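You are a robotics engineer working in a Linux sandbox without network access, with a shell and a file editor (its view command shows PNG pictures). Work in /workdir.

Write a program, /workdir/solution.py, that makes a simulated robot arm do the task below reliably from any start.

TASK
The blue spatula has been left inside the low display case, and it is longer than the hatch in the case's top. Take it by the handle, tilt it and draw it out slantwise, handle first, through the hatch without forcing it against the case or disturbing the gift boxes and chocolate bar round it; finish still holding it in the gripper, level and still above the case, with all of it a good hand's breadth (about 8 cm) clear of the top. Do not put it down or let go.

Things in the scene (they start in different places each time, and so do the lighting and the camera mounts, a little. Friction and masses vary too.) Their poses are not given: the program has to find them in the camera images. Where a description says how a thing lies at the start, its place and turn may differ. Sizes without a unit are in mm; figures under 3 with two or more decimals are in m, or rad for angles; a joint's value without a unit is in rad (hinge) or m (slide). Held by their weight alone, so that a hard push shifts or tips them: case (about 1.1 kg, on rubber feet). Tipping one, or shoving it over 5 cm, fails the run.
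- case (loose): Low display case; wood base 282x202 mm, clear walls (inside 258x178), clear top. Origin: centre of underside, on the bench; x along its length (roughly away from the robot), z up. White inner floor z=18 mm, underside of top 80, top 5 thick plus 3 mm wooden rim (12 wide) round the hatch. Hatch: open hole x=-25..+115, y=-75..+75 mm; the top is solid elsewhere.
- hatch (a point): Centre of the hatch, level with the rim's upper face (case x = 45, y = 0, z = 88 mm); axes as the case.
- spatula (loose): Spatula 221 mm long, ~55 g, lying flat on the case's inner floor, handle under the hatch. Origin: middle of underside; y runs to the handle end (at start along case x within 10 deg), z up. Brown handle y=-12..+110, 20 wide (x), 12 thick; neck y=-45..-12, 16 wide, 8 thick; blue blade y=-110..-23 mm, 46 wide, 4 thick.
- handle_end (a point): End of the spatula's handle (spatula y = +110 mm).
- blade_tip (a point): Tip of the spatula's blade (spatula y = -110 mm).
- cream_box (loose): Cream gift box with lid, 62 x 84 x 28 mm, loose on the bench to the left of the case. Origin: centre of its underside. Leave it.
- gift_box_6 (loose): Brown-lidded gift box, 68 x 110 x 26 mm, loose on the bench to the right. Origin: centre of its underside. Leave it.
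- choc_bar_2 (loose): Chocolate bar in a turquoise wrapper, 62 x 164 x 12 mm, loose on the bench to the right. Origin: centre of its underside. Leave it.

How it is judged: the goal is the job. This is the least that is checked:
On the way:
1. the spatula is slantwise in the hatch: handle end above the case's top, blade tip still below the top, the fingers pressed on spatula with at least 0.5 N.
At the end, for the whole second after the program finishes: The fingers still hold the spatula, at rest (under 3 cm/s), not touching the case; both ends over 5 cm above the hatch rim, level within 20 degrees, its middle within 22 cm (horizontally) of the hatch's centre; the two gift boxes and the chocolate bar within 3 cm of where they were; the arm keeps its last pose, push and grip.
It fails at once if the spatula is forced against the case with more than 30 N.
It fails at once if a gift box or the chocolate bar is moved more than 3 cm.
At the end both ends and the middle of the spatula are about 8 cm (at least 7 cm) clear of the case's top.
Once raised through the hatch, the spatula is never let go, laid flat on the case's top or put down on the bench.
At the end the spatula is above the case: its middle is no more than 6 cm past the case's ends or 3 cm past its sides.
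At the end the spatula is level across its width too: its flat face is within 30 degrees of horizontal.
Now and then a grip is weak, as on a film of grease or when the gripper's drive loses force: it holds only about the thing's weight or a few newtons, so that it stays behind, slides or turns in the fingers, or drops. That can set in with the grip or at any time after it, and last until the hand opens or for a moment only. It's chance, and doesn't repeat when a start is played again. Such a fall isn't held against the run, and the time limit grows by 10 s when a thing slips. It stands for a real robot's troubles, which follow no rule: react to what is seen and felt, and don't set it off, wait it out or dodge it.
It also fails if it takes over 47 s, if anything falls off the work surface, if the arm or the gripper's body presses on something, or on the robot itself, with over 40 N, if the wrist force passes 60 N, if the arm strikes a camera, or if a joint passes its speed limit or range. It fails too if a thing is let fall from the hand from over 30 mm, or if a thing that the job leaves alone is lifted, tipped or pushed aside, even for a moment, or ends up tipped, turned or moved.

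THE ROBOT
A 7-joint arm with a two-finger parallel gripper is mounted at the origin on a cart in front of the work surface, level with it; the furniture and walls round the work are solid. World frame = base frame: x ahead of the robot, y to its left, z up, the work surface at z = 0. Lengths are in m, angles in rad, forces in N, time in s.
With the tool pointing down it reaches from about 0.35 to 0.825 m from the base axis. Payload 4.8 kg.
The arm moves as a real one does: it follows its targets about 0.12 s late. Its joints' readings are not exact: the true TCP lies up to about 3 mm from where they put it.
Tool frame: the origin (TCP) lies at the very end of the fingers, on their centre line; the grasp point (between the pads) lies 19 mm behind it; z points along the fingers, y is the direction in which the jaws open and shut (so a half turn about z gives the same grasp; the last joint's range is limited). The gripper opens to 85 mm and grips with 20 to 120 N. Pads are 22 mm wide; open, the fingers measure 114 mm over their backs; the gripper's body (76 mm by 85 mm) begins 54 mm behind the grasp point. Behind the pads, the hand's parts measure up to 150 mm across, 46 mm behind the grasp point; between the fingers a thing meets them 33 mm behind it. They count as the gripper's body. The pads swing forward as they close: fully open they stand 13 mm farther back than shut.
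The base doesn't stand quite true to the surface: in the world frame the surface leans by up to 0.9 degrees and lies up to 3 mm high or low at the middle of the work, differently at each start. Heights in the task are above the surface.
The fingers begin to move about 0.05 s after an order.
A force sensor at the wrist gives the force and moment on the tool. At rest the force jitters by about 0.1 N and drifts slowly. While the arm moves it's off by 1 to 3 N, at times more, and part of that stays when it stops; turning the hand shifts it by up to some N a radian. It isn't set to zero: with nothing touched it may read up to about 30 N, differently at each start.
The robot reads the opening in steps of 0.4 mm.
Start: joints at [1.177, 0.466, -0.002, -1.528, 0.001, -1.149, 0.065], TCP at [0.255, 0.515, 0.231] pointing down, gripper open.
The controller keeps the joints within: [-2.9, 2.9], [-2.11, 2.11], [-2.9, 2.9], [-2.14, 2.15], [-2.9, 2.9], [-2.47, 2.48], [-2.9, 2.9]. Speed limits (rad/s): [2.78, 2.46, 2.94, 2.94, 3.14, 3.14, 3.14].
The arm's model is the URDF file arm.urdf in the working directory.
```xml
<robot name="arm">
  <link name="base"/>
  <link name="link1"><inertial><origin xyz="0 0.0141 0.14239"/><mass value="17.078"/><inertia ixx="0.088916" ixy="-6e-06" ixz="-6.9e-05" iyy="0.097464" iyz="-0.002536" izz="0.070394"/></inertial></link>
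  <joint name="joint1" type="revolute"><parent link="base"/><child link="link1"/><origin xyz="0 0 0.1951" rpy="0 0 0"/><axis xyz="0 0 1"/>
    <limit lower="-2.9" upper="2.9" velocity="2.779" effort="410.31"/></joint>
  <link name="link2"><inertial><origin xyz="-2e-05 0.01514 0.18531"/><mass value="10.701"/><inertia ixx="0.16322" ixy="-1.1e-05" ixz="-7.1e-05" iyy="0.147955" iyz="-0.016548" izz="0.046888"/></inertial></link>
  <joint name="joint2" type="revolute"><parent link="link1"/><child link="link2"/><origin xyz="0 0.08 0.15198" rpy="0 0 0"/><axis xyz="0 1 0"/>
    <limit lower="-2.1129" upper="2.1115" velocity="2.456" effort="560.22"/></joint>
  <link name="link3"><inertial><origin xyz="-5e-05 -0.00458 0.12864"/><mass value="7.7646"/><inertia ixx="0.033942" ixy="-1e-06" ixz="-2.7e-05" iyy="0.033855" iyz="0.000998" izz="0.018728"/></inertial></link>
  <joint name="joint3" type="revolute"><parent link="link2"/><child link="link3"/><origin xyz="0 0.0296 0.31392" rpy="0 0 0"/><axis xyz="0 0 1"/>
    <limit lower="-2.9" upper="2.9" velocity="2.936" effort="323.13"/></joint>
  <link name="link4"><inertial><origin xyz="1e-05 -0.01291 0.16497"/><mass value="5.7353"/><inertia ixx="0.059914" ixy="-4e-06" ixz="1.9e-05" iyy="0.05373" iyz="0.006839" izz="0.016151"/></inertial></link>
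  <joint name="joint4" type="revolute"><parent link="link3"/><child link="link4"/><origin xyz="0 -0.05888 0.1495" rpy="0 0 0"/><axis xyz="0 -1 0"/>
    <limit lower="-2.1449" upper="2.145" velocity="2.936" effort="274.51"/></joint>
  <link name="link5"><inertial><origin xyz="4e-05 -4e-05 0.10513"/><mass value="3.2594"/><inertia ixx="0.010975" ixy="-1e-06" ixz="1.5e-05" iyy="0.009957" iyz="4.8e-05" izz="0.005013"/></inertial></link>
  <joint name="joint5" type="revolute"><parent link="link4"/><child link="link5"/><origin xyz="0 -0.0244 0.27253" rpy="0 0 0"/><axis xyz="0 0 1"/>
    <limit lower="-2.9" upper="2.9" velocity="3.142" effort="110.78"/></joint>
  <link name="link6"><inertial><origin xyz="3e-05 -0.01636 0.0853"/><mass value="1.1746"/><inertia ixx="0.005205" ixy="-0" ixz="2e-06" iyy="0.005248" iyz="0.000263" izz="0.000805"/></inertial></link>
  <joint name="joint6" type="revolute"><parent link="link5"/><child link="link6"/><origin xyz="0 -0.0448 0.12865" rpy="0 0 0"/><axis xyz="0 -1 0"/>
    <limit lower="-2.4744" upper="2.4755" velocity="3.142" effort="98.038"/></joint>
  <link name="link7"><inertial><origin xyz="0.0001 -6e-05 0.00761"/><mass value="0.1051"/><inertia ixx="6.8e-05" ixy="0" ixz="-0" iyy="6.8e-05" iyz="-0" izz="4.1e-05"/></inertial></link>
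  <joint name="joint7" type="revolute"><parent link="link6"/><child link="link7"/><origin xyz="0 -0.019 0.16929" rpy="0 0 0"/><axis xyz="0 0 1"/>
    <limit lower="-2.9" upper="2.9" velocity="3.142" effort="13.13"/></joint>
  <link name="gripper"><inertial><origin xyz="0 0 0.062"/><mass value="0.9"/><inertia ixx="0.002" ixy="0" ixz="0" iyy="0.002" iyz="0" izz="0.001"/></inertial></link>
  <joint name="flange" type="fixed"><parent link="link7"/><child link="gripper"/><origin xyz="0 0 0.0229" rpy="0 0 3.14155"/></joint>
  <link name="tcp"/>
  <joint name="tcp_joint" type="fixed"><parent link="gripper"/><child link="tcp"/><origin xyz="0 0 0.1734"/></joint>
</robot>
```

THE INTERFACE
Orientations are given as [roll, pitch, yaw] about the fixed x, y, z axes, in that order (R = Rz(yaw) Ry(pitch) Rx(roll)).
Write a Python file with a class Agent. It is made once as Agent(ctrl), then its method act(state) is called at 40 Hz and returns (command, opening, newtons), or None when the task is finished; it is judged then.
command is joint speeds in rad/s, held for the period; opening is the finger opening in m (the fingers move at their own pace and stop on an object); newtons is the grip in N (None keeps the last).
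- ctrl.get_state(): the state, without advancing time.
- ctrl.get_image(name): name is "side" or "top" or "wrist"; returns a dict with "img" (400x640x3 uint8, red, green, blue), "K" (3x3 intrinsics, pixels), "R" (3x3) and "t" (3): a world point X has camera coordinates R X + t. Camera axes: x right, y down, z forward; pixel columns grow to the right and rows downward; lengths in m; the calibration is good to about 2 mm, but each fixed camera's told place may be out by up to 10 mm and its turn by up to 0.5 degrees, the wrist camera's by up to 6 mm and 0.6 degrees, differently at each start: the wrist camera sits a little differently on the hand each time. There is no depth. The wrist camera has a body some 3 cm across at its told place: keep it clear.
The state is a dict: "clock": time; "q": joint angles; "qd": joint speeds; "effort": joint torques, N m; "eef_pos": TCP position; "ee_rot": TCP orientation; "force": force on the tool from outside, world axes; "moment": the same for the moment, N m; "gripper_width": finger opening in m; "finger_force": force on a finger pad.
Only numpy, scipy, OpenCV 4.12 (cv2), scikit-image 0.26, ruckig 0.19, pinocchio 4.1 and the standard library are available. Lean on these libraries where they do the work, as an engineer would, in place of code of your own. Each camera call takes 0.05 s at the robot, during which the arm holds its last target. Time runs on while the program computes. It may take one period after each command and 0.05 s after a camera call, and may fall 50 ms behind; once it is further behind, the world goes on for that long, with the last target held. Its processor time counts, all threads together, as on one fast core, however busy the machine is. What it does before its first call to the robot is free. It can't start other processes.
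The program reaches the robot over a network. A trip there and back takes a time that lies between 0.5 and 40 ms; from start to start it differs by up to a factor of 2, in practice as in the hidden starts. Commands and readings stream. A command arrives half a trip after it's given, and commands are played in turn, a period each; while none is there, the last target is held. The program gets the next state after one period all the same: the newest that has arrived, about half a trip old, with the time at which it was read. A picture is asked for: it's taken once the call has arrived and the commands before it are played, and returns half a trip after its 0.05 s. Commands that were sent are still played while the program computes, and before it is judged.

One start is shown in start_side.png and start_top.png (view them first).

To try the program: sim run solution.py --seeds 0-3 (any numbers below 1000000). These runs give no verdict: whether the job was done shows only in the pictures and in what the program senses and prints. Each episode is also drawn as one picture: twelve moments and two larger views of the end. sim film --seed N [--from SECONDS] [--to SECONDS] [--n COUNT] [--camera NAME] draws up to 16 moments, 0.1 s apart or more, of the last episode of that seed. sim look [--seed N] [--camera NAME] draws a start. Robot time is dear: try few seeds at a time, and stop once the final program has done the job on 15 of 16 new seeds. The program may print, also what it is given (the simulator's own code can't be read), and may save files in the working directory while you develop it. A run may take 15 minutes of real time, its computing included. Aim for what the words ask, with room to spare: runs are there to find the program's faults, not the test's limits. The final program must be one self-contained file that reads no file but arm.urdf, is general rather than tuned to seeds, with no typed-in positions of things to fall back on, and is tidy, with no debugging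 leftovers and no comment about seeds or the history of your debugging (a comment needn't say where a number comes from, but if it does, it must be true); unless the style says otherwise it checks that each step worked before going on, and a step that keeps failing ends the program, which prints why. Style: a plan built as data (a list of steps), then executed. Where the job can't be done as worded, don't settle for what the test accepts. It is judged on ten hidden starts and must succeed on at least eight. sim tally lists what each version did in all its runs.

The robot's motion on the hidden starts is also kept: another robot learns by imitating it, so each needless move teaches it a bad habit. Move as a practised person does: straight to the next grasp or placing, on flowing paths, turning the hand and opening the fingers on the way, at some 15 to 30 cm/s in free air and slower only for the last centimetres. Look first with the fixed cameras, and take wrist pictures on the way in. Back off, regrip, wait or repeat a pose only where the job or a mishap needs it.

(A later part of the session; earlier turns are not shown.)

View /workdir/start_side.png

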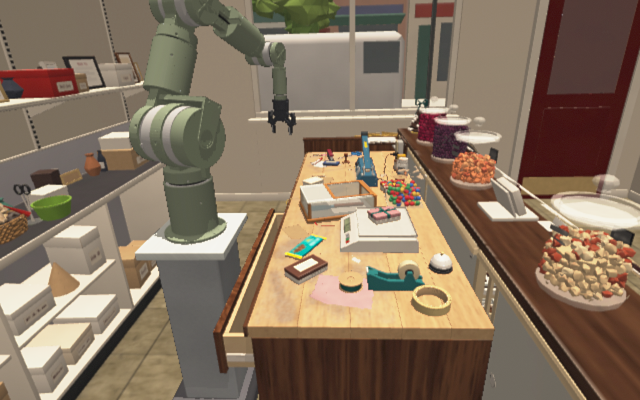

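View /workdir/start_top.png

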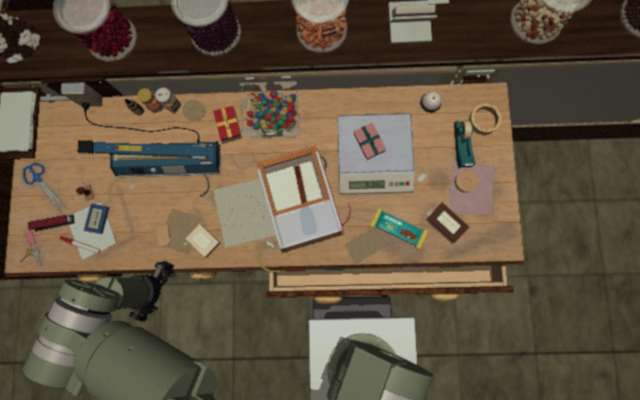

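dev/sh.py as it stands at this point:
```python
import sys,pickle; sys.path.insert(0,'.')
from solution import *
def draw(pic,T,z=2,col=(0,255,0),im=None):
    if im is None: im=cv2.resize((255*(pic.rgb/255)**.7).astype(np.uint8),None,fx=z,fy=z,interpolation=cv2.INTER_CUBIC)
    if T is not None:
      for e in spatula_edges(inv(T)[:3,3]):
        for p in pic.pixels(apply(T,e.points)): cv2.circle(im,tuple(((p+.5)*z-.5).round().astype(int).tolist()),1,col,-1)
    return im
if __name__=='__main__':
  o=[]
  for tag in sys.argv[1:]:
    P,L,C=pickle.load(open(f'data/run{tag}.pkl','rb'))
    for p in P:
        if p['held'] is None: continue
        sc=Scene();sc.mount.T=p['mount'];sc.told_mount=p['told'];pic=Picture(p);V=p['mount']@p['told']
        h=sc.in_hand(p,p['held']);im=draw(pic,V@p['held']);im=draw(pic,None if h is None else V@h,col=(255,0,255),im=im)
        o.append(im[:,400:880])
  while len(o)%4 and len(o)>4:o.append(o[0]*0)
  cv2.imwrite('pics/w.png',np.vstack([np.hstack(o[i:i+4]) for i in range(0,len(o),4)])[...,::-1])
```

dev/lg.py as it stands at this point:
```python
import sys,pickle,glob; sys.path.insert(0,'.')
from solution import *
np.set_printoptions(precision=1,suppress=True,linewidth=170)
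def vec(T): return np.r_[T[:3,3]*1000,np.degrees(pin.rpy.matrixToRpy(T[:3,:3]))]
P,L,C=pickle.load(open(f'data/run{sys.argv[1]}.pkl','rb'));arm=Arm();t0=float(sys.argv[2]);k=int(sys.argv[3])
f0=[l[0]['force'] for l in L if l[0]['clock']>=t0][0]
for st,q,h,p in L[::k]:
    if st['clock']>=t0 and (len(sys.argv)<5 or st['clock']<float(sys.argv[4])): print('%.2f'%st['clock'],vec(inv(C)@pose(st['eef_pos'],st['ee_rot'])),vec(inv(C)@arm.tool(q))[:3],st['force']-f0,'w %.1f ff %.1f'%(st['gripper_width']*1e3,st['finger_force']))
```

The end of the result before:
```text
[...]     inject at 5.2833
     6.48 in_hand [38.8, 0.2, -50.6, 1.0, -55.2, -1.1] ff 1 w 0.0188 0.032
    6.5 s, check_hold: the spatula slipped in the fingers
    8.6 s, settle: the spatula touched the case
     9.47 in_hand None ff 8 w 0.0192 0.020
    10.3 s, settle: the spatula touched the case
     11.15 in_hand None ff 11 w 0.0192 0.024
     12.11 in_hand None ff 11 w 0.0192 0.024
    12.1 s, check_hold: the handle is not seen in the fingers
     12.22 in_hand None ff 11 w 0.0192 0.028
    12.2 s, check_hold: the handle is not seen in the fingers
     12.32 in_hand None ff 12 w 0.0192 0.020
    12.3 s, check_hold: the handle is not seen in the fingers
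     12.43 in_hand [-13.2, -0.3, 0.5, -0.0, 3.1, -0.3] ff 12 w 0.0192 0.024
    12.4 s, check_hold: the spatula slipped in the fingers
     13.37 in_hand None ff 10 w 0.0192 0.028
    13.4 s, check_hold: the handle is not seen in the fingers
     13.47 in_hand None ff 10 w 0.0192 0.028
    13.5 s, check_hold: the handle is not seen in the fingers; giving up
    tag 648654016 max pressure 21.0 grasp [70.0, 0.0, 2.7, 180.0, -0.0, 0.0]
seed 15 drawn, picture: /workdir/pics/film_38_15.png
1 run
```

```bash
cd /workdir; python3 dev/sh.py 648654016; python3 -c "
import cv2;i=cv2.imread('pics/w.png');cv2.imwrite('pics/w.png',i[:1600])"; python3 dev/lg.py 648654016 6.4 6
```

View /workdir/pics/w.png

View /workdir/pics/film_38_15.png

```text
6.62 [ 131.2    9.6  186.3 -179.9   -0.1    5.5] [131.    9.  186.1] [-0.1  0.7  0.2] w 18.8 ff 1.3
6.77 [ 131.2    9.7  187.8 -180.    -0.2    5.5] [131.    9.  187.4] [-0.4  0.6  0.1] w 18.8 ff 1.3
6.92 [ 130.8    9.6  188.3 -180.    -0.1    5.5] [131.    9.  193.2] [-0.5  0.4  0.2] w 18.8 ff 1.3
7.07 [ 130.7    9.   192.1 -180.     0.1    5.5] [131.1   9.1 207.2] [-0.5  0.4 -0. ] w 18.8 ff 1.3
7.22 [ 130.4    8.9  204.8 -180.     0.2    5.5] [130.6   9.2 228.9] [ 0.   0.1 -1.5] w 18.8 ff 1.5
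7.37 [130.5   9.  228.1 179.9   0.2   5.6] [124.7  10.9 240.5] [ 0.1 -0.5  0.5] w 18.8 ff 1.5
7.52 [125.7   8.6 248.7 179.3   1.9   6.4] [111.   14.2 236.6] [0.2 0.8 0.3] w 18.8 ff 1.5
7.67 [114.2   8.1 253.7 178.1   6.7   8.5] [ 95.   17.9 229.3] [-1.2 -0.6  1.1] w 18.8 ff 1.5
7.82 [ 98.7  12.2 242.1 177.   13.8  11.4] [ 79.   21.6 222. ] [-0.7  0.4  0.1] w 18.8 ff 1.5
7.97 [ 82.2  16.3 230.4 176.2  21.2  14.3] [ 62.9  25.3 214.8] [-1.   0.7 -1.1] w 18.8 ff 1.7
8.12 [ 66.4  20.1 223.  175.7  28.2  17.2] [ 46.9  29.  207.5] [-1.4  1.5 -0.2] w 18.8 ff 1.9
8.27 [ 50.8  24.  216.  175.6  35.2  20.3] [ 30.8  32.7 200.2] [-0.8  0.4 -0.3] w 18.8 ff 1.9
8.42 [ 34.9  28.  208.2 176.   42.2  23.7] [ 15.1  36.4 193.1] [-1.4  0.  -0.1] w 18.8 ff 1.7
8.57 [ 19.4  32.1 200.1 177.1  49.1  27.5] [  4.1  39.3 188.4] [-1.1 -0.1 -0.6] w 18.8 ff 1.7
8.72 [  7.9  35.7 192.  178.3  54.2  30.7] [ 12.7  34.1 195.8] [ 4.3  7.9 11.5] w 19.1 ff 14.5
8.87 [ 11.1  34.2 192.8 177.9  53.   29.7] [ 13.5  34.7 196.9] [-0.7 -0.1 -0.3] w 19.1 ff 9.9
9.02 [ 15.1  33.9 204.6 177.4  51.5  29. ] [ 15.6  35.9 199.6] [-0.6  0.3  0.1] w 19.1 ff 8.2
9.17 [ 17.9  35.2 206.6 177.2  51.1  28.7] [ 16.5  36.5 200.9] [-0.3  0.3  0.1] w 19.1 ff 8.0
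9.32 [ 17.8  36.6 202.5 177.8  51.5  29.2] [ 16.6  36.5 201. ] [-0.4  0.5 -0.6] w 19.1 ff 8.0
9.47 [ 16.7  36.  199.5 177.9  52.   29.3] [ 16.6  36.5 201. ] [-0.8  0.4 -0.5] w 19.1 ff 8.0
9.70 [ 16.6  35.6 199.9 177.9  52.1  29.3] [ 16.6  36.5 201.9] [-0.6  0.5 -0.7] w 19.1 ff 8.0
9.85 [ 16.2  35.5 200.5 177.9  52.2  29.3] [ 16.1  36.6 205.5] [-0.4  0.7 -0.3] w 19.1 ff 8.0
10.00 [ 15.5  35.4 203.6 178.   52.4  29.4] [ 11.6  36.6 202.1] [ 0.   0.8 -0.5] w 19.1 ff 8.0
10.15 [ 13.5  36.4 207.7 178.2  53.1  29.6] [  4.7  36.8 191.1] [-0.9 -0.   0.9] w 19.1 ff 8.0
10.30 [  7.4  37.2 198.1 179.1  55.1  30.4] [  2.4  36.8 187.1] [-1.7  0.5  0.3] w 19.1 ff 7.1
10.45 [  2.6  36.8 185.9 179.9  56.8  31.1] [  6.4  37.3 195.6] [3.  1.9 1.9] w 19.1 ff 15.8
10.60 [  4.1  37.2 190.3 179.6  56.3  30.9] [  7.8  38.1 197.5] [-1.   0.5  0.5] w 19.1 ff 10.8
10.75 [  8.   38.4 198.  179.3  55.4  30.6] [  9.6  39.2 200.1] [-0.7  0.4 -0.3] w 19.1 ff 11.0
10.90 [ 11.1  39.7 203.9 179.   55.   30.4] [ 10.1  39.6 200.8] [-0.6  0.6 -0.2] w 19.1 ff 11.0
11.05 [ 11.4  39.9 203.8 179.1  55.1  30.4] [ 10.1  39.6 200.8] [-0.7  0.8 -0.6] w 19.1 ff 11.0
11.28 [ 10.5  39.6 201.  179.2  55.4  30.5] [ 10.1  39.6 200.9] [-0.6  0.3 -0.1] w 19.1 ff 11.0
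11.43 [ 10.4  39.6 201.1 179.2  55.5  30.5] [ 10.1  39.6 202.8] [-0.5  0.2 -0.5] w 19.1 ff 11.0
11.58 [  9.9  39.4 202.  179.3  55.6  30.6] [  9.3  39.6 205.5] [-0.4  0.3  0. ] w 19.1 ff 11.0
11.73 [  9.2  39.4 202.9 179.4  55.8  30.7] [  5.9  39.6 197.7] [-0.5  0.3 -0.4] w 19.1 ff 11.0
11.88 [  8.2  39.2 201.5 179.3  56.   30.6] [  2.8  39.6 188.4] [-0.4 -0.2  0.8] w 19.1 ff 11.0
12.03 [  4.2  40.  193.4 179.8  56.5  31.1] [  2.3  39.6 187. ] [-1.6  0.5 -0.4] w 19.1 ff 10.9
12.43 [  2.7  39.7 188.1 179.9  56.8  31.1] [  2.3  39.6 187. ] [2.2 3.7 5.1] w 19.1 ff 12.3
12.67 [  2.7  39.7 187.9 179.9  56.7  31.1] [  2.3  39.6 187.5] [2.4 3.6 5.3] w 19.1 ff 12.5
12.82 [  2.7  39.7 187.9 179.9  56.7  31.1] [  2.7  39.6 191.1] [2.4 3.6 5.2] w 19.1 ff 12.5
12.97 [  2.7  39.7 187.9 179.9  56.7  31.1] [  6.7  39.5 193.3] [2.3 3.2 5.1] w 19.1 ff 12.4
13.12 [   3.2   39.9  189.2 -179.9   56.5   31.4] [ 12.   39.4 191.2] [-1.3 -0.1  0.9] w 19.1 ff 11.4
13.27 [  9.4  40.6 190.7 179.8  54.8  31.2] [ 13.2  39.4 190.4] [-0.5  0.1  0.4] w 19.1 ff 9.8
13.57 [ 13.5  39.5 192.4 179.7  53.6  31. ] [ 13.2  39.4 190.4] [-0.7  0.7  0.7] w 19.1 ff 10.0
```

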